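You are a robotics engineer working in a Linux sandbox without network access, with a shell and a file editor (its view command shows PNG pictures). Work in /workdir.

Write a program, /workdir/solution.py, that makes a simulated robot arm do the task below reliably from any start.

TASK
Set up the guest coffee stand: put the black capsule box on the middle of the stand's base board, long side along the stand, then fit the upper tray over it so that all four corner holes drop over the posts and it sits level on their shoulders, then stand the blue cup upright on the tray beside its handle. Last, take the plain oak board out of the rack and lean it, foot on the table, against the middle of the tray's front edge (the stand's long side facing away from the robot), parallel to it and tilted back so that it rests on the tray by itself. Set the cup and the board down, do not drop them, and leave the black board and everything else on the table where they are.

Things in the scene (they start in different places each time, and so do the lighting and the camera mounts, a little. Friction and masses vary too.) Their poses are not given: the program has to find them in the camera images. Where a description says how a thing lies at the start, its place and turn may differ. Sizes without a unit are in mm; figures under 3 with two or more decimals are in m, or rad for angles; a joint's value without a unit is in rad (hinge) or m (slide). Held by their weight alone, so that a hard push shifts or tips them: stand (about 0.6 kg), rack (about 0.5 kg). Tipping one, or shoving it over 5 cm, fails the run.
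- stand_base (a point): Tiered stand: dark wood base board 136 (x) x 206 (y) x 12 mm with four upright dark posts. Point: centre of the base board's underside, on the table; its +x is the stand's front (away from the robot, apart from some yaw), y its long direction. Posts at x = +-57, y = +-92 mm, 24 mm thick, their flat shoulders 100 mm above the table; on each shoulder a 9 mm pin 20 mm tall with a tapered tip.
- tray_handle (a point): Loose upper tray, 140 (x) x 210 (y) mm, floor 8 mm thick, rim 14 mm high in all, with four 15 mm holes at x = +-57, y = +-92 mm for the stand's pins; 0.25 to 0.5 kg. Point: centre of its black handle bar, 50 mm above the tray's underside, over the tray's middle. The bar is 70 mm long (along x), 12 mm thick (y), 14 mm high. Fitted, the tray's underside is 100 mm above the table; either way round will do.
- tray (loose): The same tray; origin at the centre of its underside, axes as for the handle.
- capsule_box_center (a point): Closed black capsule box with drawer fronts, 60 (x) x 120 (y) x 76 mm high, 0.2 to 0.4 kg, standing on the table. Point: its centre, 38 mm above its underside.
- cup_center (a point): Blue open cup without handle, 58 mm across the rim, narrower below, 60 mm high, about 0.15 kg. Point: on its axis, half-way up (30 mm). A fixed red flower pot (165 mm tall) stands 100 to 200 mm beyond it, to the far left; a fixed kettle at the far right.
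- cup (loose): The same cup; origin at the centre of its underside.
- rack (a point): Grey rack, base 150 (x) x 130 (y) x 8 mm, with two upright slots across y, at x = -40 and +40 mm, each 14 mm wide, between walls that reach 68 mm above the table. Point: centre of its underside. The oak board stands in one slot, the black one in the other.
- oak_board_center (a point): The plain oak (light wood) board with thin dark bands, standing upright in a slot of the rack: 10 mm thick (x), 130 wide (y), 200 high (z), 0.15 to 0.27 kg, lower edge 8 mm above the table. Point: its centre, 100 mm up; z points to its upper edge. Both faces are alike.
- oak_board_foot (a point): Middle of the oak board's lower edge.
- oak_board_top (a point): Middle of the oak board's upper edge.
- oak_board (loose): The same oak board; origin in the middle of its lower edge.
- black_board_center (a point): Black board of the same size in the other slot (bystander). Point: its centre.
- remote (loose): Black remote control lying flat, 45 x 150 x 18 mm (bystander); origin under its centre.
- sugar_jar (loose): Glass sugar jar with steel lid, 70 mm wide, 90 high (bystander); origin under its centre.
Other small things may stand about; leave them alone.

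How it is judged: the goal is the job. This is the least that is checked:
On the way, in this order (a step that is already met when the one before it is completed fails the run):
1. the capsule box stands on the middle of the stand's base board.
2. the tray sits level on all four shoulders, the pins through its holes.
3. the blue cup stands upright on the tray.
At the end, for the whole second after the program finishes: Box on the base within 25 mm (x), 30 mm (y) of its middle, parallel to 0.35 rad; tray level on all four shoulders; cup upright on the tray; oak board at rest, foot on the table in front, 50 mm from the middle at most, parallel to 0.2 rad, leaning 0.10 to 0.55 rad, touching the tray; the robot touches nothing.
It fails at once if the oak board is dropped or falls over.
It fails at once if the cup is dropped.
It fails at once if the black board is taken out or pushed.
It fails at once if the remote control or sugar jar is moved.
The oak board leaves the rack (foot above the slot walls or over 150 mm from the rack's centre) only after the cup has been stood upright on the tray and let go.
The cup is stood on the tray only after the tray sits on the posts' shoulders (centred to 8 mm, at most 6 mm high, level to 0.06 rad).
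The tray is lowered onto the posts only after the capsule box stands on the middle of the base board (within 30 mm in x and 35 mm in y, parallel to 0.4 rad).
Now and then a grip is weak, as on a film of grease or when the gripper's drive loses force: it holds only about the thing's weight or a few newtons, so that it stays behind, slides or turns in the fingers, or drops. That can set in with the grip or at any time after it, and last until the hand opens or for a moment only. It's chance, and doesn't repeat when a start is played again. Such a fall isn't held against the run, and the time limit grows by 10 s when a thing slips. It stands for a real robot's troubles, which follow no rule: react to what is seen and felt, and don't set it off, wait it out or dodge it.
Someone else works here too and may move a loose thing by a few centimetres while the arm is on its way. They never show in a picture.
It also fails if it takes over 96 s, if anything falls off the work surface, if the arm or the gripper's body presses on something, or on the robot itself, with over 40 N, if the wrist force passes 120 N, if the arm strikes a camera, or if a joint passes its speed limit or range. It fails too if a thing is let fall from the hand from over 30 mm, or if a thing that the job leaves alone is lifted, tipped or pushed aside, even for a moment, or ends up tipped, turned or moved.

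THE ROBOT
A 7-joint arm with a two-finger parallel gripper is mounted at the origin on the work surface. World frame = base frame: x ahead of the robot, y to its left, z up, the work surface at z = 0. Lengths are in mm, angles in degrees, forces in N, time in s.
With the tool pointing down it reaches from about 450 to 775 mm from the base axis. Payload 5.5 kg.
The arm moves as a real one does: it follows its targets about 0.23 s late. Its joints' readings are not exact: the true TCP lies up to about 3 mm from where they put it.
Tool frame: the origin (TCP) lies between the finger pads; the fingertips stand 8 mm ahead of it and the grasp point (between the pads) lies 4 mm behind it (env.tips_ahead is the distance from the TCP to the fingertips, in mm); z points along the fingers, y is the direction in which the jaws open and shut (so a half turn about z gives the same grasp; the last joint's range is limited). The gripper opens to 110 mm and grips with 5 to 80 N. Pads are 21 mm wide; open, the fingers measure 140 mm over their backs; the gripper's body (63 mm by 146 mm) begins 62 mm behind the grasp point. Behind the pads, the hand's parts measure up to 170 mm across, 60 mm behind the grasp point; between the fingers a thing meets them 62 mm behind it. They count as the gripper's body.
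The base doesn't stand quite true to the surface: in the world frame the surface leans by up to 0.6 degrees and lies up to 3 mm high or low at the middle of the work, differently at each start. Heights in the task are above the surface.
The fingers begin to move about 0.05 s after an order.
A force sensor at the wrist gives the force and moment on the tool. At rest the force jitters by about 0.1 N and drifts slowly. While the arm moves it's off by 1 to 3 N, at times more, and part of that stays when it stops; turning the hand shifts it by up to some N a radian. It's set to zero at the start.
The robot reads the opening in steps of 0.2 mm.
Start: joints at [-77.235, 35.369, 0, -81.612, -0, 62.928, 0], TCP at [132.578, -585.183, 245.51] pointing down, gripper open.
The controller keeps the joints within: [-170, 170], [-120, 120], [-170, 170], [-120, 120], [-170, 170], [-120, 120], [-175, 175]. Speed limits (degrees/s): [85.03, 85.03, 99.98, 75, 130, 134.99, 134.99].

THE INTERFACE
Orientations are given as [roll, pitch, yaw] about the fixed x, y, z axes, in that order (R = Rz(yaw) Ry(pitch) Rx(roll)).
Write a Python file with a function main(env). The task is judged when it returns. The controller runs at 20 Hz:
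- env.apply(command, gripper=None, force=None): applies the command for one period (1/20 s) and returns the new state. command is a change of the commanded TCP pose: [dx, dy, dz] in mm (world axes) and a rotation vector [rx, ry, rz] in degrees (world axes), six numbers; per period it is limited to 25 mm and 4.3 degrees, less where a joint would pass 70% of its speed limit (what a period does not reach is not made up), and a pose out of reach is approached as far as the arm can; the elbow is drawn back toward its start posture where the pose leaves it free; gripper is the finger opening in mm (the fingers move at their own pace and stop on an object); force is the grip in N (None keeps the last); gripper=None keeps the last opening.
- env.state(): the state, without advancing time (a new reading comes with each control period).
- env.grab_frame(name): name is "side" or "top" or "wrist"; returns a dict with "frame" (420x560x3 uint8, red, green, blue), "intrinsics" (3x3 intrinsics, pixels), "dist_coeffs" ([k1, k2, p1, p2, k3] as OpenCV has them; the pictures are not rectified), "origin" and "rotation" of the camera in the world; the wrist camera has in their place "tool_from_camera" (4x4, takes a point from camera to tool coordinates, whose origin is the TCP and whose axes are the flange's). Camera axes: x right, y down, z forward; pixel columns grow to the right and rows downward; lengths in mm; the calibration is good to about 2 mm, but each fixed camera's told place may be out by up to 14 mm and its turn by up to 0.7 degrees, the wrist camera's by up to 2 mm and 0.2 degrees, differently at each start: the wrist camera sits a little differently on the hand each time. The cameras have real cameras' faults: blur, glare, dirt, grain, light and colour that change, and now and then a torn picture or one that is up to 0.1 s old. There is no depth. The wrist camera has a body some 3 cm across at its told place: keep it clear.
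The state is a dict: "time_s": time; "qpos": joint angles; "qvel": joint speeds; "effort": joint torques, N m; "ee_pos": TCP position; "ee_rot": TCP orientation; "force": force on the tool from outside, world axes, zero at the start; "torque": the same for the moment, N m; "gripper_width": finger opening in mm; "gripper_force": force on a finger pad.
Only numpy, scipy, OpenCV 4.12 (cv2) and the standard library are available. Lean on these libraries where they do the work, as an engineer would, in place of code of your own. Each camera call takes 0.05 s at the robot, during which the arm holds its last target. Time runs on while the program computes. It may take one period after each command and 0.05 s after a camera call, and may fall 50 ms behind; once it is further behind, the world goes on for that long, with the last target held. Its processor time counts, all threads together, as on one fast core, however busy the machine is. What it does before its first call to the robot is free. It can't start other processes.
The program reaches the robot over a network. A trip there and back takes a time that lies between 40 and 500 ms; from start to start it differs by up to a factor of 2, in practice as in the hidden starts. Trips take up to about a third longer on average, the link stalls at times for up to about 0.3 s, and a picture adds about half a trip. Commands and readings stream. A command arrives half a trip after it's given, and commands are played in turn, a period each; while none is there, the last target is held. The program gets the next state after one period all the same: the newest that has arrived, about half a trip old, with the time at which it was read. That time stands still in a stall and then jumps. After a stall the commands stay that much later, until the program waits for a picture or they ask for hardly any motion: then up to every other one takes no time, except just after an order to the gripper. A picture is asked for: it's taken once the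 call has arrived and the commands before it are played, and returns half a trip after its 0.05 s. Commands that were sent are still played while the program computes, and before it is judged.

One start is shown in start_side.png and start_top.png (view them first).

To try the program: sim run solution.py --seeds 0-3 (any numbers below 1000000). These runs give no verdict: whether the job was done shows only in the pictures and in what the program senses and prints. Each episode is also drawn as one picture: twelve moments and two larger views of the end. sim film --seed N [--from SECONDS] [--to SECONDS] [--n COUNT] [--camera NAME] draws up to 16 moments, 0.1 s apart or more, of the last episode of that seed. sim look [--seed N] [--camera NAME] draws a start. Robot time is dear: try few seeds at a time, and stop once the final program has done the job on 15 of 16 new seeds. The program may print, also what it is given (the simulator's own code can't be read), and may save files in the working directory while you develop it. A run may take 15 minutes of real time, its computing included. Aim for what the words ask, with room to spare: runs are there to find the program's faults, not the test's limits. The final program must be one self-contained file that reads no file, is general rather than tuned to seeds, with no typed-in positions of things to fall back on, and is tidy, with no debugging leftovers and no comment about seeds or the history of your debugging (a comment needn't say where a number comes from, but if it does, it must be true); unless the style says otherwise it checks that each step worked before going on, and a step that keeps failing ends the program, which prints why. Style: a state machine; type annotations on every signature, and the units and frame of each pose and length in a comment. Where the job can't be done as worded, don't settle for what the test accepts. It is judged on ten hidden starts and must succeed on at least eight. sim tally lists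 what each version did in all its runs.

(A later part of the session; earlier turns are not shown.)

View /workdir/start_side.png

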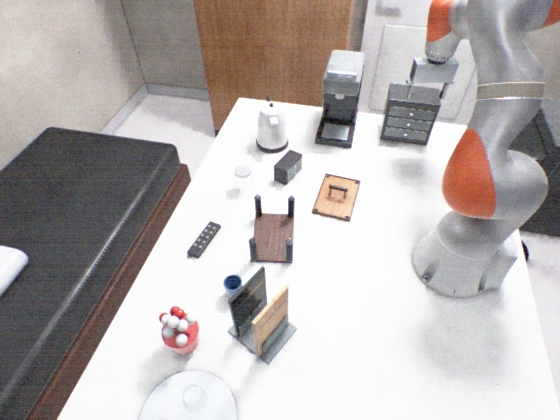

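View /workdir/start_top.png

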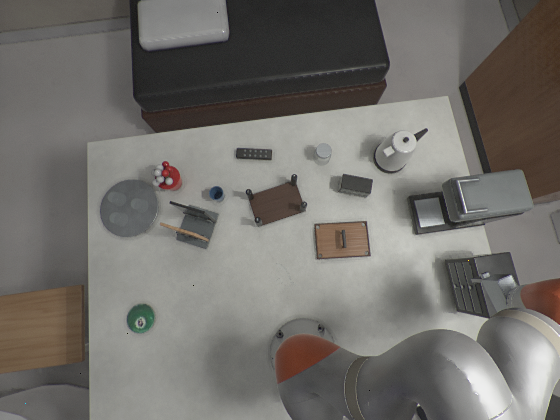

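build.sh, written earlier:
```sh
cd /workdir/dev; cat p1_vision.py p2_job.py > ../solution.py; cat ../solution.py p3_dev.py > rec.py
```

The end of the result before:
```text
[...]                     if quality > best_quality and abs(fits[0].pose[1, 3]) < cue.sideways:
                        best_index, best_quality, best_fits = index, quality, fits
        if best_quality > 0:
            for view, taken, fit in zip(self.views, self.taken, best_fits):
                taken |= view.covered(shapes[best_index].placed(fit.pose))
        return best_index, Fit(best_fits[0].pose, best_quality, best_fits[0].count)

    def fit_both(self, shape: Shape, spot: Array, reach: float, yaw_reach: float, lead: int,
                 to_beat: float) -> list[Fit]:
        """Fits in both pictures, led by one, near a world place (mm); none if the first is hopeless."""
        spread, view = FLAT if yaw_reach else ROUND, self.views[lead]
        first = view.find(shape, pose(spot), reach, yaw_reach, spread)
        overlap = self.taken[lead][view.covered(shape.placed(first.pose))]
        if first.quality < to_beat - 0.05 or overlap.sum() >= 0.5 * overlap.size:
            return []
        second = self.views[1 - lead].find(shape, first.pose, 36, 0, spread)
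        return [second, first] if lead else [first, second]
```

```bash
cd /workdir && sed -n 520,880p solution.py
```

```bash
cd /workdir && sed -n 880,1212p solution.py
```

View /workdir/pics/film_85_300.png

```text
        return [second, first] if lead else [first, second]


# --------------------------------------------------------------------------------------------- arm

PERIOD = 0.05  # s
SHOULDER_HEIGHT, UPPER_ARM, FOREARM, WRIST = 360.0, 420.0, 400.0, 275.5  # mm: base to joint 2, 4, 6, TCP
JOINT_RANGES = np.radians([165, 117, 165, 119.5, 165, 117, 168])         # rad, a little inside the limits
JOINT_SPEEDS = 0.58 * np.radians([85, 85, 100, 75, 130, 135, 135])       # rad/s, below where commands are cut
TURN_SPEED = np.radians(78)                                              # rad/s


class StepFailed(Exception):
    """A step did not work out; the state machine may try again."""


def tool_down(yaw: float, pitch: float = 0) -> Array:
    """Tool orientation with the fingers down, turned by yaw and tipped about the jaws' axis (rad)."""
    return pose(rotvec=(0, 0, yaw)) @ pose(rotvec=(0, pitch, 0)) @ pose(rotvec=(np.pi, 0, 0))


def joint_angles(tool: Array) -> Array:
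    """Joint angles (rad) for a world pose of the tool with the elbow up; NaN if out of reach."""
    x, y, z = tool[:3, 3] - WRIST * tool[:3, 2] - SHOULDER_HEIGHT * UP
    span = np.linalg.norm([x, y, z])
    if span > 0.985 * (UPPER_ARM + FOREARM):
        return np.full(7, np.nan)
    base = np.arctan2(y, x)
    elbow = np.arccos((span ** 2 - UPPER_ARM ** 2 - FOREARM ** 2) / (2 * UPPER_ARM * FOREARM))
    shoulder = np.arctan2(np.hypot(x, y), z) - np.arcsin(FOREARM * np.sin(elbow) / span)
    hand = (pose(rotvec=(0, 0, base)) @ pose(rotvec=(0, shoulder + elbow, 0))).T @ tool
    return np.array([base, shoulder, 0, -elbow, np.arctan2(hand[1, 2], hand[0, 2]), tilt_of(hand),
                     np.arctan2(hand[2, 1], -hand[2, 0])])


def reachable(tool: Array) -> bool:
    return bool(np.all(np.abs(joint_angles(tool)) < JOINT_RANGES))


def within_reach(frame: Array) -> Array:
    """The place (x, y in mm, world frame) nearest to a world pose that the tool can easily be above."""
    radius = np.linalg.norm(frame[:2, 3])
    return frame[:2, 3] * np.clip(radius, 440, 720) / radius


def mismatch(first: Array, second: Array) -> float:
    """How far (mm) a part of the hand moves, at most, between two world poses of the tool."""
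    return distance(first, second) + 150 * float(np.linalg.norm(turn_between(first, second)))


def between(start: Array, end: Array, shares: Array) -> Array:
    """World poses of the tool along a straight line, turning the way that the last joint allows."""
    angles = Rotation.from_matrix([start[:3, :3], end[:3, :3]]).as_euler("xyz")
    angles[:, 0] %= 2 * np.pi
    for row, frame in zip(angles, (start, end)):
        bearing = np.arctan2(frame[1, 3], frame[0, 3])
        row[2] = bearing + (row[2] - bearing) % (2 * np.pi)
    poses = np.tile(np.eye(4), (len(shares), 1, 1))
    poses[:, :3, :3] = Rotation.from_euler("xyz", angles[0] + np.outer(shares, angles[1] - angles[0])).as_matrix()
    poses[:, :3, 3] = start[:3, 3] + np.outer(shares, end[:3, 3] - start[:3, 3])
    return poses


class Arm:
    """Smooth straight moves, guarded moves, the gripper and the cameras."""

    def __init__(self, env: Any) -> None:
        self.env = env
        self.state = env.state()
        self.target = self.tool                # world pose last commanded
        self.opening = 110.0                   # mm, last commanded
        self.grip = 0.0                        # N, last commanded
        self.held_width: float | None = None   # mm, while a thing is held

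    @property
    def tool(self) -> Array:
        """Measured world pose of the tool."""
        return pose_from_rpy(self.state["ee_pos"], self.state["ee_rot"])

    @property
    def force(self) -> Array:
        """Force on the tool (N, world axes)."""
        return np.array(self.state["force"])

    def step(self, target: Array, opening: float | None = None, grip: float | None = None) -> None:
        """One control period toward a world pose, with an opening (mm) and grip (N) if given."""
        command = np.r_[target[:3, 3] - self.target[:3, 3], np.degrees(turn_between(self.target, target))]
        self.state = self.env.apply(command, gripper=opening, force=grip)
        self.target, self.grip = target, grip or self.grip
        if self.held_width is not None and self.state["gripper_width"] < self.held_width - 5:
            self.held_width = None
            raise StepFailed("it slipped out of the fingers")

    @property
    def grip_is_weak(self) -> bool:
        return self.held_width is not None and self.state["gripper_force"] < 0.6 * self.grip

    def lift(self, end: Array, speed: float) -> None:
        """Move to a world pose at a speed (mm/s), but stop if the grip is felt to weaken."""
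        for target in self.path(end, speed):
            self.step(target)
            if self.grip_is_weak:
                raise StepFailed(f"the grip fell to {self.state['gripper_force']:.1f} N")

    def path(self, end: Array, speed: float) -> Array:
        """World poses, one per period, to a world pose at up to a speed (mm/s)."""
        if np.allclose(self.target, end, atol=1e-3):
            return np.empty((0, 4, 4))
        shares = np.linspace(0, 1, 9)
        knots = between(self.target, end, shares)
        joints = np.abs(np.diff([joint_angles(knot) for knot in knots], axis=0))
        times = np.max(np.nan_to_num(joints) / JOINT_SPEEDS, axis=1)
        times = np.maximum(times, max(distance(knots[0], knots[1]) / speed, 1e-4,
                                      np.linalg.norm(turn_between(knots[0], knots[1])) / TURN_SPEED))
        clock = np.r_[0, np.cumsum(times)]
        progress = np.interp(np.arange(0, clock[-1] + PERIOD, PERIOD), clock, shares)
        ramp = int(np.clip(clock[-1] / PERIOD, 2, 6))
        return between(self.target, end, np.cumsum(np.convolve(np.diff(progress), np.ones(ramp) / ramp)))

    def move(self, end: Array, speed: float = 420) -> None:
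        """Move in a straight line to a world pose at up to a speed (mm/s)."""
        for target in self.path(end, speed):
            self.step(target)

    def move_until_contact(self, end: Array, speed: float, rest: Array, limit: float) -> Array | None:
        """Move until the force against the motion is limit (N) above rest (N, world axes).

        Returns the tool's world pose at contact, or None without contact.
        """
        ahead = (end - self.target)[:3, 3] / max(distance(end, self.target), 1e-6)
        targets = list(self.path(end, speed))
        for index, target in enumerate(targets + [end] * 16):
            self.step(target)
            if (rest - self.force) @ ahead > limit:
                contact = self.tool
                rest_at = shifted(contact, ahead * min(0.1 * speed, 3))
                count = int(distance(self.target, rest_at) / 12) + 1  # the commands have run ahead
                for back in between(self.target, rest_at, np.arange(1, count + 1) / count):
                    self.step(back)
                return contact
            if index >= len(targets) and distance(self.tool, end) < speed / 30:
                break
        return None

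    def settle(self, tolerance: float) -> None:
        """Wait until the tool is within tolerance (mm) of its target; make up for commands cut short."""
        goal, still = self.target, 0
        for _ in range(70):
            if mismatch(self.tool, goal) < tolerance:
                return
            before, time = self.tool, self.state["time_s"]
            self.step(goal)
            if self.state["time_s"] > time:
                still = still + 1 if mismatch(before, self.tool) < 0.06 else 0
            if still >= 12:
                if mismatch(self.tool, goal) < 2.5:
                    return
                self.target, still = self.tool, 0
                self.move(goal, 150)
        raise StepFailed("the arm does not reach its target")

    def set_opening(self, opening: float) -> None:
        """Order an opening (mm) without waiting for it."""
        self.held_width, self.opening = None, opening
        self.step(self.target, opening)

    def release(self, opening: float) -> None:
        """Open the fingers to an opening (mm) and wait for them."""
        self.set_opening(opening)
        for _ in range(40):
            if self.state["gripper_width"] > opening - 2.5:
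                return
            self.step(self.target)
        raise StepFailed("the fingers do not open")

    def close(self, grip: float) -> float:
        """Close with a force (N); returns the width (mm) at which the fingers stop."""
        self.step(self.target, 0.0, grip)
        widths = {}
        for _ in range(50):
            self.step(self.target)
            widths[self.state["time_s"]] = self.state["gripper_width"]
            recent = list(widths.values())[-3:]
            if len(recent) == 3 and np.ptp(recent) < 0.5 and recent[-1] < self.opening - 2:
                break
        return float(self.state["gripper_width"])

    def fixed_view(self, name: str) -> View:
        picture = self.env.grab_frame(name)
        return View(picture, pose_from_rpy(picture["origin"], picture["rotation"]))

    def wrist_view(self) -> View:
        """Picture from the wrist camera, taken at rest; self.tool is then the pose it was taken at."""
        self.settle(1.2)
        picture = self.env.grab_frame("wrist")
        self.step(self.target)
        hand = (fingers_shape(self.state["gripper_width"]) + BODY_IN_VIEW).placed(self.tool)
        return View(picture, self.tool @ picture["tool_from_camera"], hand.solids)


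# --------------------------------------------------------------------------------------------- job

GOOD_FIT = 0.35       # least quality of a fit that is acted on
CRUISE_FLOOR = 115.0  # mm above the table: clears the sugar jar and other small things
START_HEIGHT = 420.0  # mm above the table: TCP height that clears the appliances at the start
CUP_OFFSET = 56.0     # mm along the tray's y from the handle to the cup's axis
MAX_FAILURES = 4      # for each thing
CARRY_SPEED = 330.0   # mm/s
SOFT_GRIP = 20.0      # N: at touchdown the thing slides between the pads instead of being pressed
QUARTER = np.pi / 2


@dataclass
class Thing:
    """A thing to be moved and how it is gripped; heights are in mm in its own frame."""
    name: str
    shape: Shape
    top: float                 # upper side of the part that is gripped
    grasp_height: float        # of the TCP
    width: float               # mm between the pads when gripped
    opening: float             # mm, to get around it
    grip: float                # N
    yaws: Sequence[float]      # rad, of the tool in its frame, the preferred ones first
    approach: Sequence[float]  # mm, stand axes: from its place to where it is brought first
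    pose: Array                # world pose, as last seen


class State(Enum):
    SURVEY = auto()
    LOCATE = auto()
    GRASP = auto()
    CARRY = auto()
    PLACE = auto()
    VERIFY = auto()
    RECOVER = auto()
    DONE = auto()
    FAILED = auto()


def levelled(frame: Array) -> Array:
    """The pose without tilt and, as all things here allow, half turned to face away from the robot."""
    return upright(frame[:3, 3], wrap(yaw_of(frame), np.pi))


class Job:
    """Takes box, tray, cup and board in turn through LOCATE, GRASP, CARRY, PLACE and VERIFY."""

    def __init__(self, env: Any) -> None:
        self.arm = Arm(env)
        unknown = np.full((4, 4), np.nan)
        across = (3 * QUARTER, QUARTER)
        around = sorted(np.arange(24) * np.pi / 12, key=lambda yaw: abs(yaw - 2.7 * QUARTER))
        self.box = Thing("box", BOX, BOX_HEIGHT, 56, 60, 80, 40, across, (0, 0, 130), unknown)
        self.tray = Thing("tray", TRAY, HANDLE + 7, 43, 12, 44, 50, (np.pi,), (-36, 0, 48), unknown)
        self.cup = Thing("cup", CUP, CUP_HEIGHT, 38, 57, 76, 30, around, (0, 0, 65), unknown)
        self.oak = Thing("oak board", OAK, BOARD_HEIGHT, 181, 10, 36, 45, across, (15, 0, 60), unknown)
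        self.todo = [self.box, self.tray, self.cup, self.oak]
        # World poses of the things that are not carried.
        self.stand = self.surveyed_stand = self.rack = unknown
        self.remote: Array | None = None
        self.fixtures: list[Shape] = []  # room taken up by pot and kettle, world frame
        self.oak_side = 1.0
        self.hold = np.eye(4)            # pose of the held thing in the tool frame
        self.nudge = np.zeros(3)         # mm, world axes: correction felt when the tray met the pins
        self.carrying = False            # from the grasp until the thing is let go on purpose
        self.pick_up: Array | None = None  # world pose of the tool at the grasp, until it moves off sideways
        self.failures = 0

    @property
    def thing(self) -> Thing:
        return self.todo[0]

    def report(self, message: str) -> None:
        print(f"{self.arm.state['time_s']:5.1f} s  {message}")

    def run(self) -> None:
        handlers: dict[State, Callable[[], State]] = {
            State.SURVEY: self.survey, State.LOCATE: self.locate, State.GRASP: self.grasp,
            State.CARRY: self.carry, State.PLACE: self.place, State.VERIFY: self.verify,
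            State.RECOVER: self.recover}
        state = State.SURVEY
        while state in handlers:
            try:
                state = handlers[state]()
            except StepFailed as failure:
                self.failures += 1
                self.report(f"{self.thing.name}: {state.name} failed: {failure}")
                if self.failures > MAX_FAILURES:
                    state = State.FAILED
                elif state is not State.SURVEY:
                    state = State.RECOVER
        self.report("the stand is set up" if state is State.DONE else
                    f"giving up: the {self.thing.name} step failed {self.failures} times")

    # Planning

    def obstacles(self) -> list[Shape]:
        """Everything known but the current thing, in the world frame."""
        others = [thing for thing in (self.box, self.tray, self.cup, self.oak) if thing is not self.thing]
        return ([STAND.placed(self.stand), rack_shape(self.oak_side).placed(self.rack)] + self.fixtures
                + [thing.shape.placed(thing.pose) for thing in others])

    def plan_grasp(self) -> Array:
        """World pose of the tool for the plainest grasp of the current thing that has room."""
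        thing, obstacles = self.thing, self.obstacles()
        hand = HAND_SPACE + fingers_shape(thing.opening)
        pitches = (0,) if thing is self.oak else (0, 0.22, -0.22)       # rad
        shifts = (0, 12, -12, 24, -24) if thing is self.box else (0,)  # mm along its y
        options = [(yaw, pitch, shift) for pitch in pitches for shift in shifts for yaw in thing.yaws]
        best, most_room = None, -12.0  # mm: the shapes are generous by about this much
        for rank, (yaw, pitch, shift) in enumerate(options):
            tool = thing.pose @ shifted(tool_down(yaw, pitch), (0, shift, thing.grasp_height))
            if not reachable(tool):
                continue
            room = min(clearance(hand, shifted(tool, rise * UP), obstacles) for rise in (0, 45, 90))
            room -= 6 * rank / len(options)
            if room > most_room:
                best, most_room = tool, room
            if room > 18:
                break
        if best is None:
            raise StepFailed("there is no room for the hand")
        return best

    def route(self, start: Array, goal: Array) -> list[Array]:
        """World poses of the tool from one to another: up, across as low as is safe, and down."""
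        obstacles = self.obstacles()
        moving = HAND_SPACE + fingers_shape(self.arm.opening)
        if self.arm.held_width is not None:
            moving += self.thing.shape.placed(self.hold)
        else:
            obstacles.append(self.thing.shape.placed(self.thing.pose))
        count = 2 + int(distance(start, goal) / 35 + np.linalg.norm(turn_between(start, goal)) / 0.35)
        lowest = min(frame[2, 3] - moving.placed(frame).points[:, 2].min() for frame in (start, goal))
        for height in np.arange(CRUISE_FLOOR + lowest, 500, 20):
            leave, arrive = (at_height(frame, max(height, frame[2, 3])) for frame in (start, goal))
            if all(clearance(moving, frame, obstacles) > 18
                   for frame in between(leave, arrive, np.linspace(0, 1, count))):
                break
        else:
            raise StepFailed("there is no free way")
        return [leave, arrive, goal]

    def travel(self, goal: Array) -> None:
        """Take the empty hand to a world pose."""
        for waypoint in self.route(self.arm.target, goal):
            self.arm.move(waypoint)

    def leaning(self) -> Array:
        """World pose of the board on the tray's rim: steeper or aside if room or reach is short."""
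        remote = [] if self.remote is None else [REMOTE.placed(self.remote)]
        options = [shifted(self.tray.pose, -SHOULDER * UP)
                   @ pose((TRAY_FRONT + (SHOULDER + TRAY_RIM) * np.tan(angle), aside, 0), (0, -angle, 0))
                   @ pose((BOARD_THICKNESS / 2, 0, 0))
                   for aside in (0, 20, -20) for angle in (0.25, 0.22, 0.19)]  # mm, rad
        return max(options, key=lambda board: min(clearance(OAK, board, remote), 11)
                   + reachable(board @ inverse(self.hold)))

    def goal(self) -> Array:
        """World pose in which the current thing is to end up."""
        if self.thing is self.box:
```

```text
        if self.thing is self.box:
            return shifted(self.stand, BASE_TOP * UP)
        if self.thing is self.tray:
            return shifted(self.stand, SHOULDER * UP)
        if self.thing is self.oak:
            return self.leaning()
        # The cup is turned so that the jaws open along the handle, whichever way is nearer.
        last_joint = joint_angles(self.arm.target)[6]
        options = [self.tray.pose @ upright((0, CUP_OFFSET, TRAY_FLOOR), yaw - yaw_of(inverse(self.hold)))
                   for yaw in (QUARTER, 3 * QUARTER)]
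        return min(options, key=lambda cup: abs(joint_angles(cup @ inverse(self.hold))[6] - last_joint))

    def misplacement(self) -> str:
        """What is wrong with the current thing's pose, as last seen; empty if it is in place."""
        thing, frame = self.thing, self.tray.pose if self.thing is self.cup else self.stand
        local = inverse(frame) @ thing.pose
        (x, y, z), yaw, tilt = local[:3, 3], wrap(yaw_of(local), np.pi), tilt_of(local)
        if thing is self.box:
            good = abs(x) < 15 and abs(y) < 18 and abs(yaw) < 0.2
        elif thing is self.tray:
            good = np.hypot(x, y) < 8 and abs(z - SHOULDER) < 11 and tilt < 0.05
        elif thing is self.cup:
            good = abs(x) < 30 and 36 < abs(y) < 76 and z > 0
        else:
            # Its upper edge can only be over the tray and this high if the board leans on the rim.
            x, y, z = transform(local, BOARD_HEIGHT * UP)
            good = 40 < x < 66 and abs(y) < 35 and z > 180 and abs(yaw) < 0.15
        return "" if good else f"it is at ({x:.0f}, {y:.0f}, {z:.0f}) mm, yaw {yaw:.2f}, tilt {tilt:.2f}"

    # Seeing

    def observe(self, shape: Shape, guess: Array, reach: float, yaw_reach: float, spread: Sequence[float],
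                name: str, blockers: Sequence[Shape] = ()) -> tuple[Array, View]:
        """World pose of a shape near a guess (mm, rad), from up to three wrist pictures."""
        for _ in range(3):
            view = self.arm.wrist_view()
            view.blind += [solid for blocker in blockers for solid in blocker.solids]
            fit = view.find(shape, guess, reach, yaw_reach, spread)
            if fit.quality > GOOD_FIT:
                return fit.pose, view
        raise StepFailed(f"the {name} is not seen where expected (fit {fit.quality:.2f})")

    def observe_thing(self, reach: float, yaw_reach: float = 0.39) -> None:
        """Update the current thing's pose, looking within reach (mm, rad) of where it was."""
        thing, height = self.thing, (inverse(self.stand) @ self.thing.pose)[2, 3]
        if thing is self.oak and tilt_of(thing.pose) < 0.1:
            self.observe_rack(reach)
        elif thing is self.oak:
            thing.pose = self.observe(OAK, thing.pose, reach, 0, LEANING, thing.name, self.obstacles())[0]
        elif thing is self.tray and height > SHOULDER / 2:
            thing.pose = self.observe(TRAY_ON_STAND, thing.pose, reach, 0.13, ASKEW, thing.name)[0]
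        elif thing is self.cup:
            shape = CUP_ON_TRAY if height > SHOULDER / 2 else CUP
            thing.pose = levelled(self.observe(shape, thing.pose, reach, 0, ROUND, thing.name)[0])
        else:
            shape = BOX_ON_STAND if thing is self.box and self.is_over_stand(thing.pose) else thing.shape
            thing.pose = levelled(self.observe(shape, thing.pose, reach, yaw_reach, STANDING, thing.name)[0])

    def observe_rack(self, reach: float) -> None:
        """Update the poses of the rack and of the oak board, which has some play in its slot."""
        rack, slot = rack_shape(self.oak_side), oak_slot(self.oak_side)
        clear = rack.where((rack.channels == DARK) | (rack.points[:, 2] > 100))  # low down, it is all shadow
        seen, view = self.observe(clear + OAK.placed(slot), self.rack, reach, 0.13, UPRIGHT, "rack")
        self.rack = levelled(seen)
        view.blind += rack.placed(self.rack).solids
        fit = view.find(OAK, self.rack @ slot, 16, 0, UPRIGHT)
        if fit.quality < GOOD_FIT:
            self.oak_side = -self.oak_side
            self.oak.pose = self.rack @ oak_slot(self.oak_side)
            raise StepFailed("the oak board is not seen in this slot")
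        self.oak.pose = fit.pose

    def update_remote(self, view: View) -> None:
        """Take the remote control's pose from a wrist picture if it happens to show well."""
        if self.remote is not None:
            view.blind += TRAY.placed(self.tray.pose).solids
            fit = view.find(REMOTE, self.remote, 15, 0, FLAT)
            if fit.quality > 0.6 and fit.count > 35:
                self.remote = fit.pose

    def is_over_stand(self, frame: Array) -> bool:
        x, y = (inverse(self.stand) @ frame)[:2, 3]
        return abs(x) < 60 and abs(y) < 95

    def correct_survey(self) -> None:
        """Shift what only the fixed cameras have seen by as much as they were out about the stand."""
        bias = pose((self.stand - self.surveyed_stand)[:3, 3] * (1, 1, 0))
        self.rack, self.fixtures = bias @ self.rack, [shape.placed(bias) for shape in self.fixtures]
        self.remote = None if self.remote is None else bias @ self.remote
        for thing in self.todo[1:]:
            thing.pose = bias @ thing.pose

    def correct_heights(self) -> None:
        """Take the table's height from the fitted tray, which the wrist camera measures best."""
        table = self.tray.pose[2, 3] - SHOULDER  # mm, world frame
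        self.stand, self.rack, self.cup.pose = (at_height(frame, table)
                                                for frame in (self.stand, self.rack, self.cup.pose))
        self.oak.pose = self.rack @ oak_slot(self.oak_side)

    # States

    def survey(self) -> State:
        """Find everything roughly with the fixed cameras, then leave the parking place."""
        survey = Survey(self.arm.fixed_view("top"), self.arm.fixed_view("side"))
        racks = [rack_shape(side) + OAK_ROUGH.placed(oak_slot(side)) for side in (-1, 1)]
        wanted = {"stand": ([STAND], Cue((DARK, WARM), 10, 110), 0.65),
                  "tray": ([TRAY_ROUGH], Cue((WARM,), 10, 110), QUARTER),
                  "pot": ([POT], Cue((RED,), 80, 70, nearest=690), 0),
                  "cup": ([CUP_ROUGH], Cue((BLUE, BLUE, NOT_RED), 60, 40), 0),
                  "rack": (racks, Cue((DARK,), 50, 110), 0.65),
                  "box": ([BOX_ROUGH], Cue((DARK,), 50, 60, sideways=460), QUARTER),
                  "remote": ([REMOTE], Cue((DARK,), 15, 45), QUARTER),
                  "kettle": ([KETTLE], Cue((DARK,), 10, 45, nearest=690, reach=85), 0)}
        found = {}
        for name, description in wanted.items():
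            index, fit = survey.discover(*description)
            if fit.quality > (0.35 if name == "pot" else 0.45):
                found[name] = levelled(fit.pose)
            elif name not in ("pot", "remote", "kettle"):
                raise StepFailed(f"the {name} is not found by the fixed cameras")
            if name == "rack":
                self.oak_side = (-1.0, 1.0)[index]
        self.stand, self.rack, self.remote = found["stand"], found["rack"], found.get("remote")
        self.box.pose, self.tray.pose, self.cup.pose = found["box"], found["tray"], found["cup"]
        self.oak.pose = self.rack @ oak_slot(self.oak_side)
        self.surveyed_stand = self.stand
        # A fixture that seems to stand on the box or the cup has been mistaken.
        self.fixtures = [shape.placed(found[name]) for name, shape in (("pot", POT_SPACE), ("kettle", KETTLE_SPACE))
                         if name in found and min(apart(found[name], found[near]) for near in ("box", "cup")) > 70]
        self.arm.move(at_height(self.arm.target, START_HEIGHT))
        self.arm.move(shifted(tool_down(np.pi), (*self.tray.pose[:2, 3], START_HEIGHT)))
        self.failures = 0
        return State.LOCATE

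    def locate(self) -> State:
        """Look at the thing from above."""
        self.arm.set_opening(self.thing.opening)
        self.travel(shifted(self.plan_grasp(), (110 if self.thing is self.oak else 150) * UP))
        self.observe_thing(80)
        return State.GRASP if self.misplacement() else State.VERIFY

    def grasp(self) -> State:
        """Look again from just above the thing, as it may have been moved, and grip it."""
        arm, thing = self.arm, self.thing
        standoff = pose((0, 0, thing.top - thing.grasp_height + 30))  # mm, thing's frame
        tool = self.plan_grasp()
        for _ in range(3):
            above = thing.pose @ standoff @ inverse(thing.pose) @ tool
            if np.linalg.norm(turn_between(arm.target, above)) > 0.1 or apart(arm.target, above) > 12:
                self.travel(above)
            arm.move(above)
            before = thing.pose
            self.observe_thing(55)
            if distance(before, thing.pose) < 10 and abs(yaw_of(before) - yaw_of(thing.pose)) < 0.1:
                break
            self.report(f"{thing.name}: {distance(before, thing.pose):.0f} mm from where it was")
            tool = self.plan_grasp()
        else:
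            raise StepFailed("it does not stay in one place")
        self.hold = inverse(tool) @ before
        tool, rest = thing.pose @ inverse(self.hold), arm.force
        arm.move(thing.pose @ standoff @ inverse(self.hold), 100)
        if arm.move_until_contact(tool, 70, rest, 8) is not None:
            raise StepFailed("the fingers met something on the way down")
        arm.settle(1.5)
        width = arm.close(thing.grip)
        if abs(width - thing.width) > 4.5:
            raise StepFailed(f"the fingers closed to {width:.1f} mm instead of {thing.width:.0f} mm")
        arm.held_width, self.carrying, self.pick_up = width, True, tool
        return State.CARRY

    def carry(self) -> State:
        """Bring the thing above its place, and see where that place is now."""
        arm, thing = self.arm, self.thing
        # The tray stops short if there is room, so that the camera sees the front posts past it.
        for share in (1, 0.5, 0):
            above = shifted(self.goal(), self.stand[:3, :3] @ (np.array(thing.approach) * (share, share, 1)))
            if clearance(thing.shape, above, self.obstacles()) > 6:
                break
        tool = above @ inverse(self.hold)
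        while not reachable(tool) and tool[2, 3] < 300:
            tool = shifted(tool, 15 * UP)
        free = shifted(arm.target, (50 if thing is self.oak else 25) * UP)
        leave, arrive, _ = self.route(free, tool)
        if self.pick_up is not None:  # it can be put back from straight above; the board, from inside its slot
            arm.lift(free, 130)
            if thing is not self.oak:
                arm.lift(leave, CARRY_SPEED)
            self.pick_up = None
        for waypoint in (leave, arrive, tool):
            arm.move(waypoint, CARRY_SPEED)
        if thing is self.box:
            held = BOX.placed(tool @ self.hold)
            # Half hidden, the stand tells its height poorly; where the box stood tells it better.
            guess = self.stand if self.is_over_stand(thing.pose) else at_height(self.stand, thing.pose[2, 3])
            self.stand = levelled(self.observe(STAND, guess, 60, 0.13, FLAT, "stand", [held])[0])
            return State.PLACE
        view = arm.wrist_view()
        if thing is self.tray:
            self.update_hold(view)
        view.blind += thing.shape.placed(arm.tool @ self.hold).solids
        # The thing hides much of its place; if too much, the last sight of that place stands.
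        if thing is self.tray:
            fit = view.find(STAND, self.stand, 35, 0.13, (10, 10, 0.3, 1e-3, 1e-3, 0.05))
            if fit.quality > 0.55 and fit.count > 60:
                self.stand = levelled(fit.pose)
        else:
            if thing is self.oak:
                view.blind += CUP.placed(self.cup.pose).solids
            fit = view.find(TRAY_ON_STAND, self.tray.pose, 35, 0.13, (10, 10, 0.5, 1e-3, 1e-3, 0.05))
            # From above the cup's place, the base peeping out behind the tray blurs small shifts.
            if fit.quality > 0.55 and fit.count > 40 and (thing is self.oak or apart(fit.pose, self.tray.pose) > 10):
                self.tray.pose = levelled(fit.pose)
            self.update_remote(view)
        return State.PLACE

    def update_hold(self, view: View) -> None:
        """See how the tray sits in the hand; it may have slid along the fingers."""
        best = Fit(self.arm.tool @ self.hold, 0.55, 0)
        for slide in (0, 7, 14, -7):  # mm
            fit = view.refine(TRAY_HELD, self.arm.tool @ shifted(self.hold, slide * UP), HELD)
            if fit.quality > best.quality + 0.03:
                best = fit
        self.hold = inverse(self.arm.tool) @ best.pose

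    def place(self) -> State:
        """Lower the thing until it is felt to stand, and let it go."""
        arm, thing = self.arm, self.thing
        goal, rest = self.goal(), arm.force  # world pose; N, world axes
        if thing is self.oak:  # it comes down in its own plane, a little clear of the tray
            goal = goal @ pose(rotvec=(0, 0.035, 0))
        if thing is self.tray:
            goal = shifted(goal, self.nudge)
        tool, axis = goal @ inverse(self.hold), goal[:3, 2]
        arm.move(shifted(tool, axis * (arm.target[2, 3] - tool[2, 3]) / axis[2]), 150)
        slow_from = PIN_TOP - SHOULDER + 5 if thing is self.tray else 8  # mm above the goal
        contact = arm.move_until_contact(shifted(tool, slow_from * axis), 110, rest, 8)
        weak = arm.grip_is_weak
        if contact is None:
            arm.step(arm.target, grip=None if weak else SOFT_GRIP)
            contact = arm.move_until_contact(shifted(tool, -(3 if weak else 14) * axis), 16, rest, 4)
        if contact is None:
            if not (weak or arm.grip_is_weak):
                raise StepFailed("nothing is felt under it")
            contact = arm.tool  # too weak a grip to feel the touchdown; the next look decides
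        early = float((contact - tool)[:3, 3] @ axis)  # mm
        self.report(f"{thing.name}: touched down {early:+.1f} mm from the expected height")
        if thing is self.tray and early > 10.5:
            push = (arm.force - rest) * (1, 1, 0)  # a tapered pin pushes the tray the way it should go
            self.nudge = self.nudge + 2.5 * push / max(np.linalg.norm(push), 3.0)
            raise StepFailed("it stands on the pins")
        if thing is self.oak:  # tip it about its foot onto the tray, and make sure that the foot is down
            arm.move(goal @ pose(rotvec=(0, -0.027, 0)) @ inverse(goal) @ arm.target, 20)
            arm.settle(1.5)
            arm.move_until_contact(shifted(arm.target, -6 * axis), 8, rest, 3)
        thing.pose, self.carrying = self.goal(), False
        arm.release(26 if thing is self.oak else thing.opening)
        arm.move(shifted(arm.target, 45 * axis), 200)
        return State.VERIFY

    def verify(self) -> State:
        """Look at the thing in its place before going on to the next."""
        arm, thing = self.arm, self.thing
        arm.move(shifted(arm.target, 70 * UP))
        if thing is self.box:
            arm.set_opening(110)
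            arm.move(self.stand @ shifted(tool_down(np.pi), (-25, 0, 240)))
            seen, _ = self.observe(STAND, self.stand, 30, 0, STANDING, "stand", [BOX.placed(thing.pose)])
            self.stand = levelled(seen)
        self.observe_thing(25, 0.13)
        if fault := self.misplacement():
            raise StepFailed(fault)
        self.report(f"{thing.name}: in place")
        if thing is self.box:
            self.correct_survey()
        elif thing is self.tray:
            thing.pose = levelled(thing.pose)
            self.correct_heights()
        self.todo.pop(0)
        self.failures = 0
        return State.LOCATE if self.todo else State.DONE

    def recover(self) -> State:
        """Go back to carrying if the thing is still held; if not, find out where it has got to."""
        arm, thing = self.arm, self.thing
        if arm.held_width is not None and self.pick_up is None:
            arm.step(arm.target, grip=thing.grip)
            return State.CARRY
        if arm.held_width is not None:  # set it back down and grip it anew
            arm.held_width, self.carrying = None, False
            arm.move_until_contact(self.pick_up, 130, arm.force, 10)
            arm.settle(3)
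            arm.release(thing.opening)
            return State.LOCATE
        if self.carrying:
            self.carrying = False
            thing.pose = self.landing_place(arm.tool @ self.hold)
        arm.release(thing.opening)
        arm.move(at_height(arm.target, max(arm.target[2, 3], thing.pose[2, 3] + thing.top + 60)), 200)
        if thing is not self.oak:
            self.travel(shifted(tool_down(yaw_of(arm.target)), (*within_reach(thing.pose), 290 + 20 * self.failures)))
            self.search_widely()
        return State.LOCATE

    def landing_place(self, lost_at: Array) -> Array:
        """Likeliest world pose of the current thing after it left the hand at a world pose."""
        if apart(lost_at, self.thing.pose) < 20:
            return self.thing.pose
        if self.thing is self.oak:
            return self.goal() if distance(lost_at, self.goal()) < 100 else self.thing.pose
        height = (self.goal() if self.is_over_stand(lost_at) else self.stand)[2, 3]
        return levelled(at_height(lost_at, height))

    def search_widely(self) -> None:
        """Look for the current thing around its last pose, both on the table and on the stand."""
        thing, view = self.thing, self.arm.wrist_view()
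        yaw_reach, spread = (0, ROUND) if thing is self.cup else (0.78, STANDING)
        on_table = levelled(at_height(thing.pose, self.stand[2, 3]))
        fit = view.find(thing.shape, on_table, 100 + 30 * self.failures, yaw_reach, spread)
        fits = [] if self.is_over_stand(fit.pose) else [fit]
        if distance(on_table, self.stand) < 200:
            shape = BOX_ON_STAND if thing is self.box else CUP_ON_TRAY if thing is self.cup else TRAY_ON_STAND
            middle = at_height(self.stand, self.goal()[2, 3])
            fits.append(view.find(shape, middle, 90, yaw_reach, ASKEW if thing is self.tray else spread))
        best = max(fits, key=lambda fit: fit.quality, default=None)
        if best is None or best.quality < 0.45 or best.count < 25:
            raise StepFailed("it is not seen standing anywhere near; it may have fallen over")
        thing.pose = best.pose


def main(env: Any) -> None:
    cv2.setNumThreads(1)
    Job(env).run()
```

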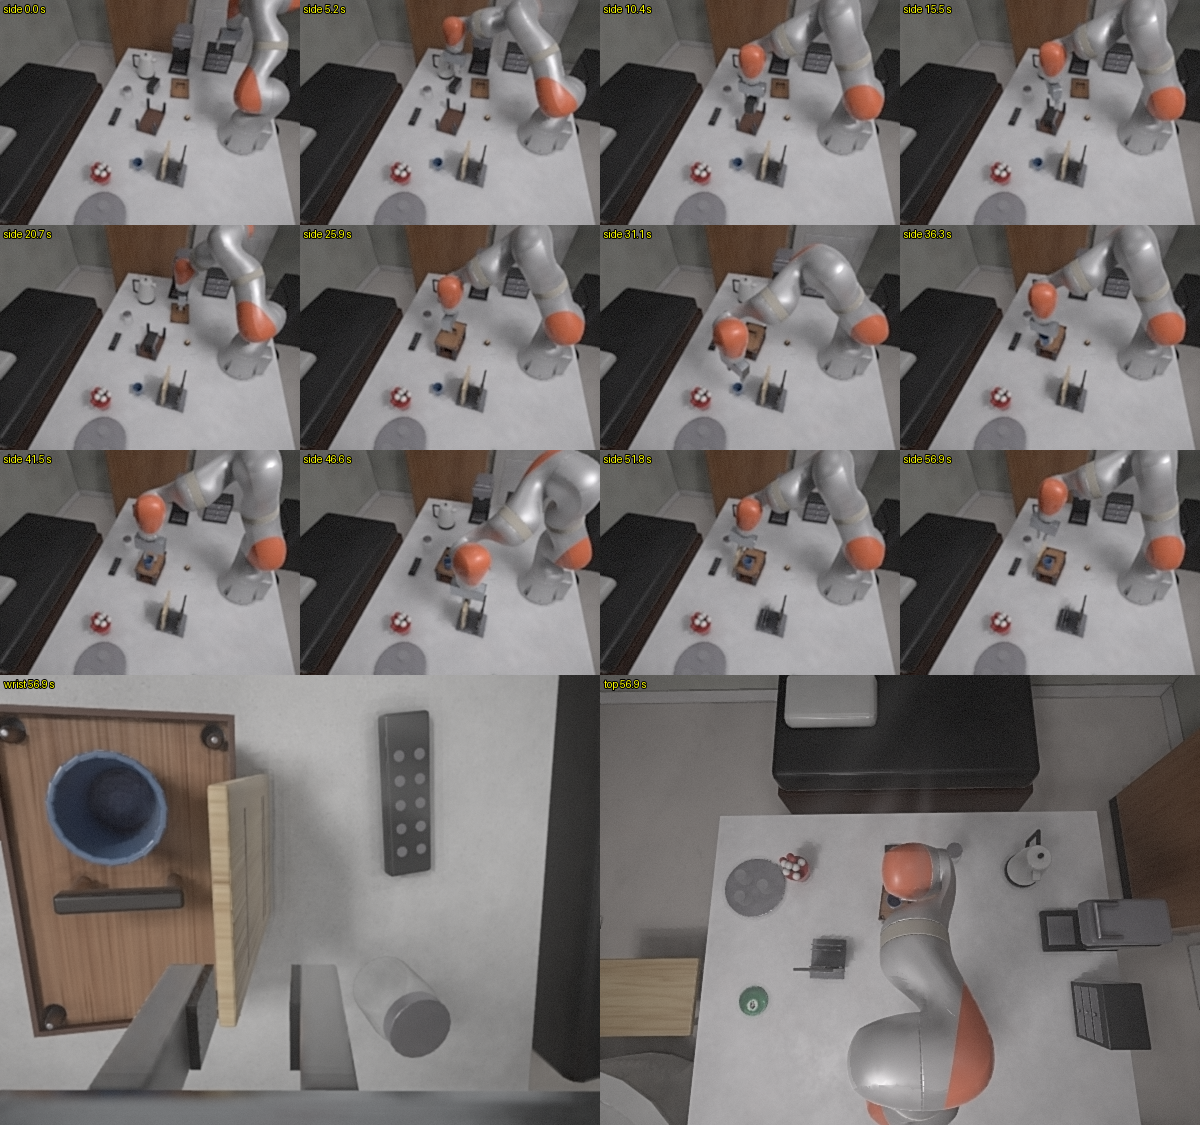

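```bash
cd /workdir && sim run solution.py --seeds 304-307 2>&1 | tail -80
```

```text
seed 304: ran (11.97 s, 2.62 s of it while the program computed)
  peaks (forces smoothed over 0.04 s; joint_speed as a share of its limit): {'wrist_N': 2.74, 'joint_speed': 0.57}
  printed:
      4.0 s  box: LOCATE failed: there is no room for the hand
      6.4 s  box: LOCATE failed: there is no room for the hand
      7.8 s  box: LOCATE failed: there is no room for the hand
      9.1 s  box: LOCATE failed: there is no room for the hand
     10.6 s  box: LOCATE failed: there is no room for the hand
     10.6 s  giving up: the box step failed 5 times
seed 305: ran (67.21 s, 1.05 s of it while the program computed)
  peaks (forces smoothed over 0.04 s; joint_speed as a share of its limit): {'wrist_N': 34.23, 'joint_speed': 0.56}; upsets: ['capsule_box was moved 32 mm at 4.4 s']
  printed:
      8.7 s  box: CARRY failed: the grip fell to 17.2 N
     20.8 s  box: touched down +3.4 mm from the expected height
     24.4 s  box: in place
     35.7 s  tray: touched down +2.5 mm from the expected height
     37.6 s  tray: in place
     48.2 s  cup: touched down -0.6 mm from the expected height
     49.9 s  cup: in place
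     63.2 s  oak board: touched down -5.5 mm from the expected height
     65.8 s  oak board: in place
     65.8 s  the stand is set up
seed 306: ran (64.46 s, 0.53 s of it while the program computed)
  peaks (forces smoothed over 0.04 s; joint_speed as a share of its limit): {'wrist_N': 69.92, 'joint_speed': 0.54}; upsets: ['capsule_box was moved 31 mm at 4.3 s']
  printed:
     14.2 s  box: touched down +1.9 mm from the expected height
     17.8 s  box: in place
     29.2 s  tray: touched down +3.1 mm from the expected height
     31.1 s  tray: in place
     40.9 s  cup: touched down -5.0 mm from the expected height
     42.7 s  cup: in place
     48.2 s  oak board: CARRY failed: the grip fell to 17.0 N
     60.5 s  oak board: touched down -3.4 mm from the expected height
     63.1 s  oak board: in place
     63.1 s  the stand is set up
seed 307: ran (58.54 s, 1.02 s of it while the program computed)
  peaks (forces smoothed over 0.04 s; joint_speed as a share of its limit): {'wrist_N': 30.27, 'joint_speed': 0.58}
  printed:
     15.2 s  box: touched down +2.7 mm from the expected height
     18.9 s  box: in place
     29.2 s  tray: touched down +4.4 mm from the expected height
     31.1 s  tray: in place
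     40.8 s  cup: touched down +0.3 mm from the expected height
     42.6 s  cup: in place
     54.4 s  oak board: touched down -3.1 mm from the expected height
     57.2 s  oak board: in place
     57.2 s  the stand is set up
seed 304 drawn, picture: /workdir/pics/film_89_304.png
seed 305 drawn, picture: /workdir/pics/film_89_305.png
seed 306 drawn, picture: /workdir/pics/film_89_306.png
seed 307 drawn, picture: /workdir/pics/film_89_307.png
4 run
```

View /workdir/pics/film_89_304.png

View /workdir/pics/film_89_306.png

```bash
cd /workdir/dev && ls . data | head -150; cat t7.py; cat build.sh; cat p3*.py; sim look --help
```

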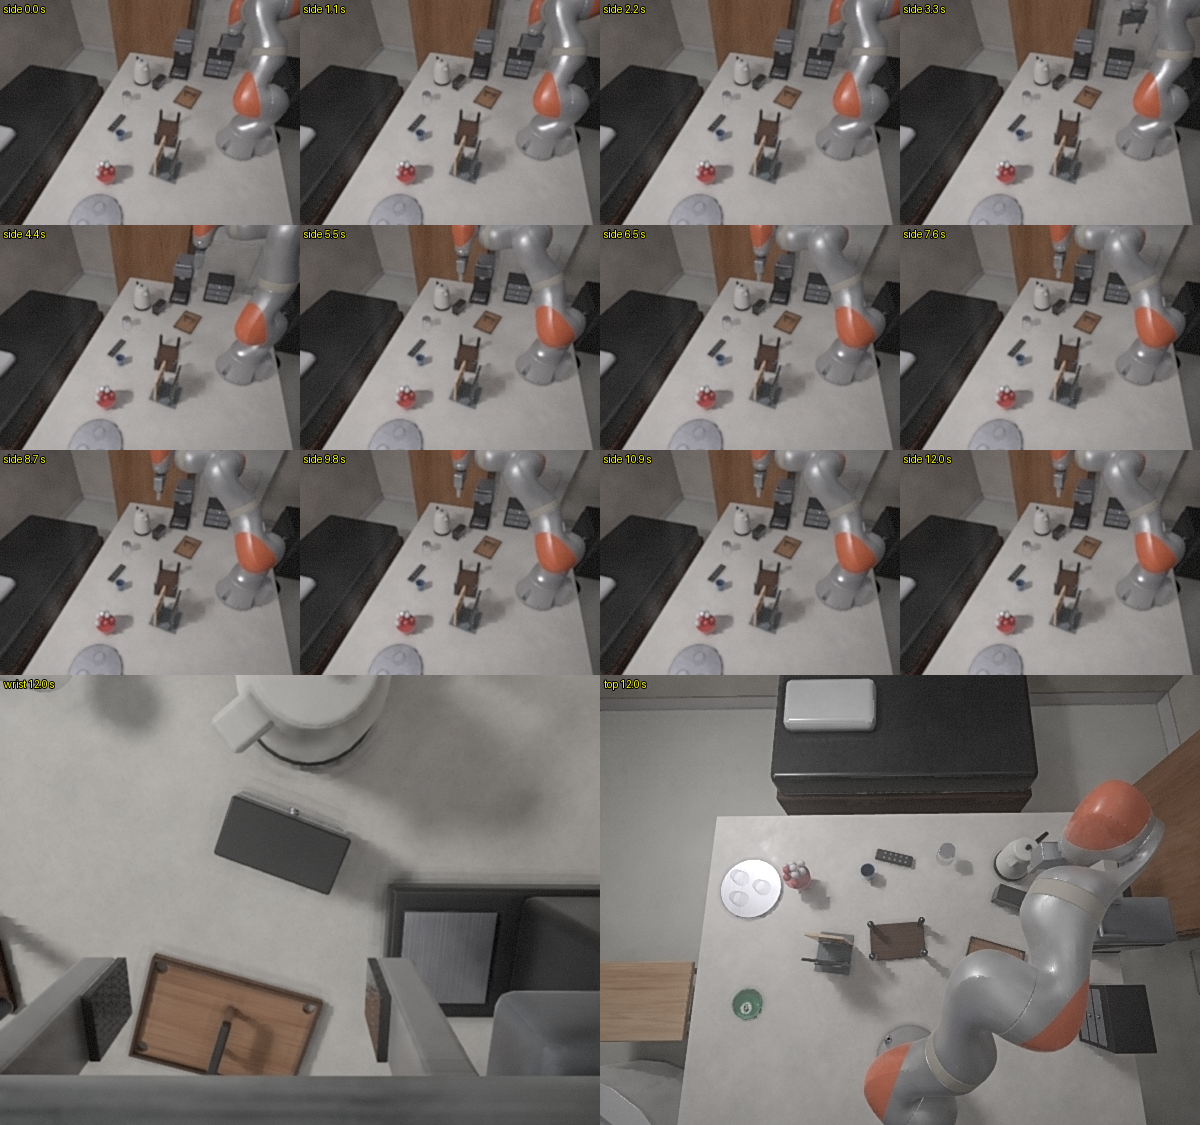

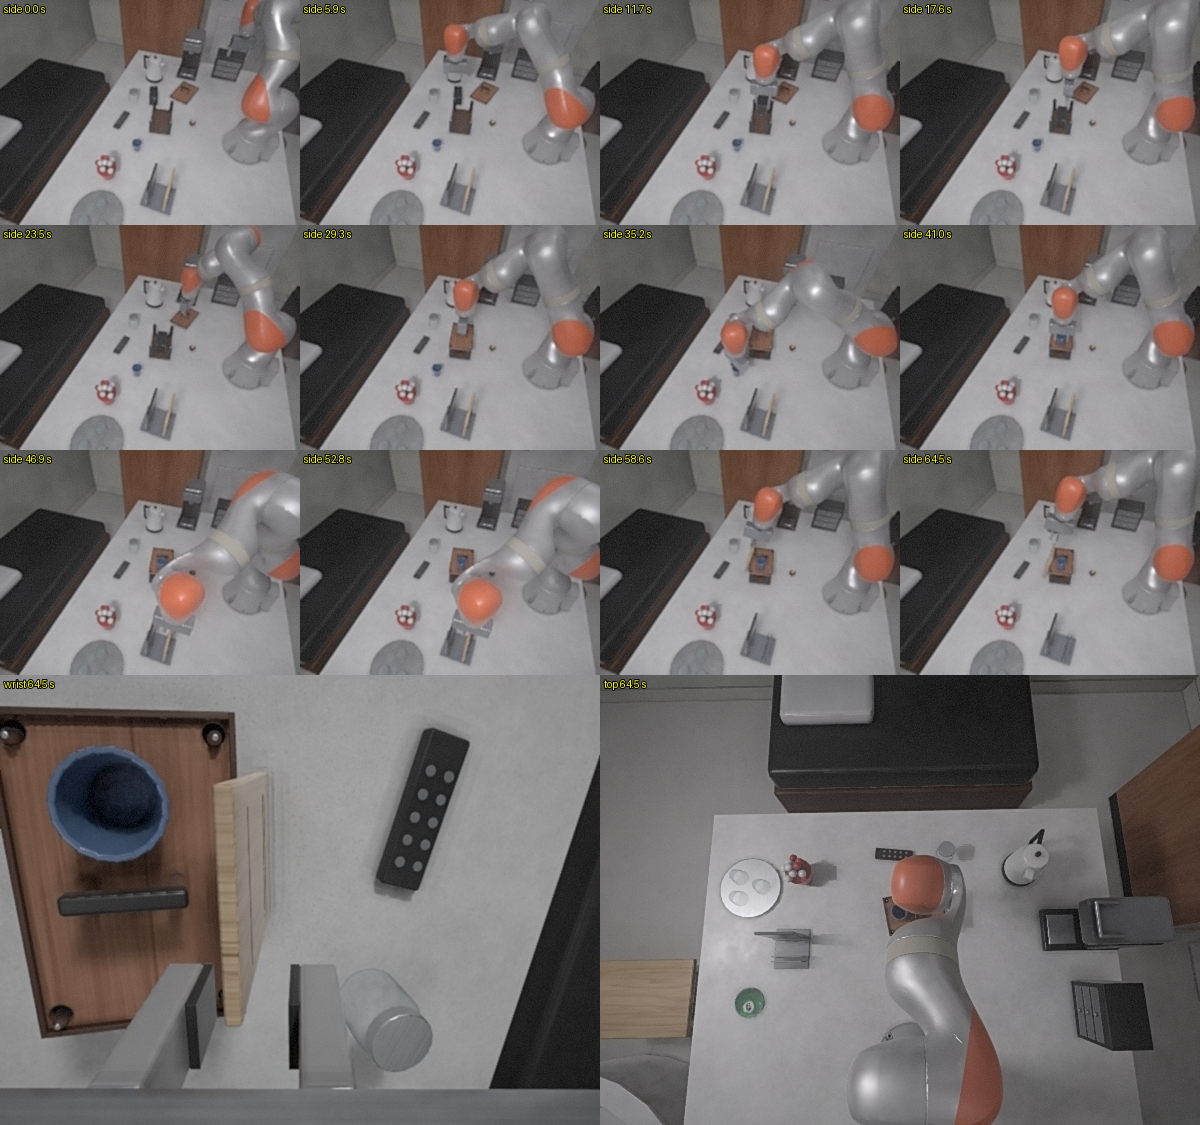

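```text
.:
build.sh
f1.py
f2.py
lg.py
mont.py
p1_vision.py
p2_job.py
p3_dev.py
p4_fault.py
probe.py
probe0.py
rec.py
show.py
t1.py
t10.py
t11.py
t12.py
t13.py
t2.py
t3.py
t4.py
t5.py
t6.py
t7.py
t8.py
t9.py
viz.py
from show import *
import glob,time
class Env:
    def __init__(s,D): s.D=D; s.s=dict(D[0][2])
    def state(s): return s.s
    def apply(s,c,gripper=None,force=None): return s.s
    def grab_frame(s,n): return s.D[n=='side'][1]
for k,p in enumerate(sorted(glob.glob("../data/fx_*"))+sorted(glob.glob("../data/run_*"))):
    D=pickle.load(open(p,'rb'))[0]; j=Job(Env(D)); j.survey(); o=f"{k+17} {[s.points.mean(0)[:2].round().astype(int).tolist() for s in j.fixtures]} "
    while j.todo:
        t=j.thing; t0=time.process_time()
        try: g=j.plan_grasp()
        except StepFailed as e: o+=f'| {t.name} NOROOM '; t.pose=j.goal() if t is not j.cup else t.pose; j.todo.pop(0); continue
        dt=time.process_time()-t0
        room=min(clearance(HAND_SPACE+fingers_shape(t.opening),shifted(g,r*UP),j.obstacles()) for r in (0,45,90))
        j.hold=inverse(g)@t.pose; j.arm.target=g; G=j.goal(); T=G@inverse(j.hold)
        r2=clearance(HAND_SPACE+fingers_shape(26 if t is j.oak else t.opening),T,j.obstacles())
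        j.arm.held_width=10; j.arm.opening=t.opening
        rt=j.route(g,shifted(T,j.stand[:3,:3]@np.array(t.approach,float))); j.arm.held_width=None
        bad=[n for n,x in (('hov',shifted(g,150*UP)),('goal',T),('lv',rt[0]),('arr',rt[1])) if not reachable(x)]
        o+=f"| {t.name[:3]} y{np.degrees(yaw_of(g))%360:.0f} p{np.pi-tilt_of(g):.1f} r{room:.0f}/{r2:.0f} h{rt[0][2,3]-t.grasp_height:.0f} {dt:.1f}s {bad or ''} "
        t.pose=G; j.todo.pop(0)
    print(o,round(tilt_of(G),2))
cd /workdir/dev; cat p1_vision.py p2_job.py > ../solution.py; cat ../solution.py p3_dev.py > rec.py

# ---- development recorder
import pickle as _pk, time as _tm, traceback as _tb
_main=main; _L=[]; _P=[]; _F=[]
class _Env:
    def __init__(s,e): s.e=e
    def state(s): return s.e.state()
    def apply(s,c,gripper=None,force=None):
        r=s.e.apply(c,gripper=gripper,force=force); _L.append((np.array(c),gripper,r)); return r
    def grab_frame(s,n):
        f=s.e.grab_frame(n); _P.append((n,f,s.e.state())); return f
_depth=[0]
def _wrap(fn):
    def g(self,shape,*a):
        _depth[0]+=1; r=fn(self,shape,*a); _depth[0]-=1
        if _depth[0]==0 and _P[-1][0]=='wrist':
            nm=next((k for k,v in globals().items() if v is shape),'RACK')
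            _F.append((len(_P)-1,nm,shape,self.camera,list(self.blind),a,r.pose,r.quality,r.count,fn.__name__))
        return r
    return g
View.find=_wrap(View.find); View.refine=_wrap(View.refine)
def main(env):
    t=_tm.process_time()
    try: _main(_Env(env))
    except Exception: print(_tb.format_exc())
    print('cpu',round(_tm.process_time()-t,1),' '.join(f'{f[1]}:{f[7]:.2f}' for f in _F))
    o=_P[0][1]['origin']; name='/workdir/data/run_%d.pkl'%(abs(o[0]*1000)%1000000); print(name)
    _pk.dump((_P,_L,[(f[0],f[1],vars(f[2]))+f[3:] for f in _F]),open(name,'wb'))
_mis=Job.misplacement
def _m(self):
    r=_mis(self)
    if not r:
        l=inverse(self.tray.pose if self.thing is self.cup else self.stand)@self.thing.pose
        print('   at',self.thing.name,(transform(l,200*UP) if self.thing is self.oak else l[:3,3]).round(1),round(yaw_of(l),3),round(tilt_of(l),3))
    return r
Job.misplacement=_m
usage: sim look [-h] [--seed SEED] [--camera CAMERA]

options:
  -h, --help       show this help message and exit
  --seed SEED
  --camera CAMERA
ls: cannot access 'data': No such file or directory
```

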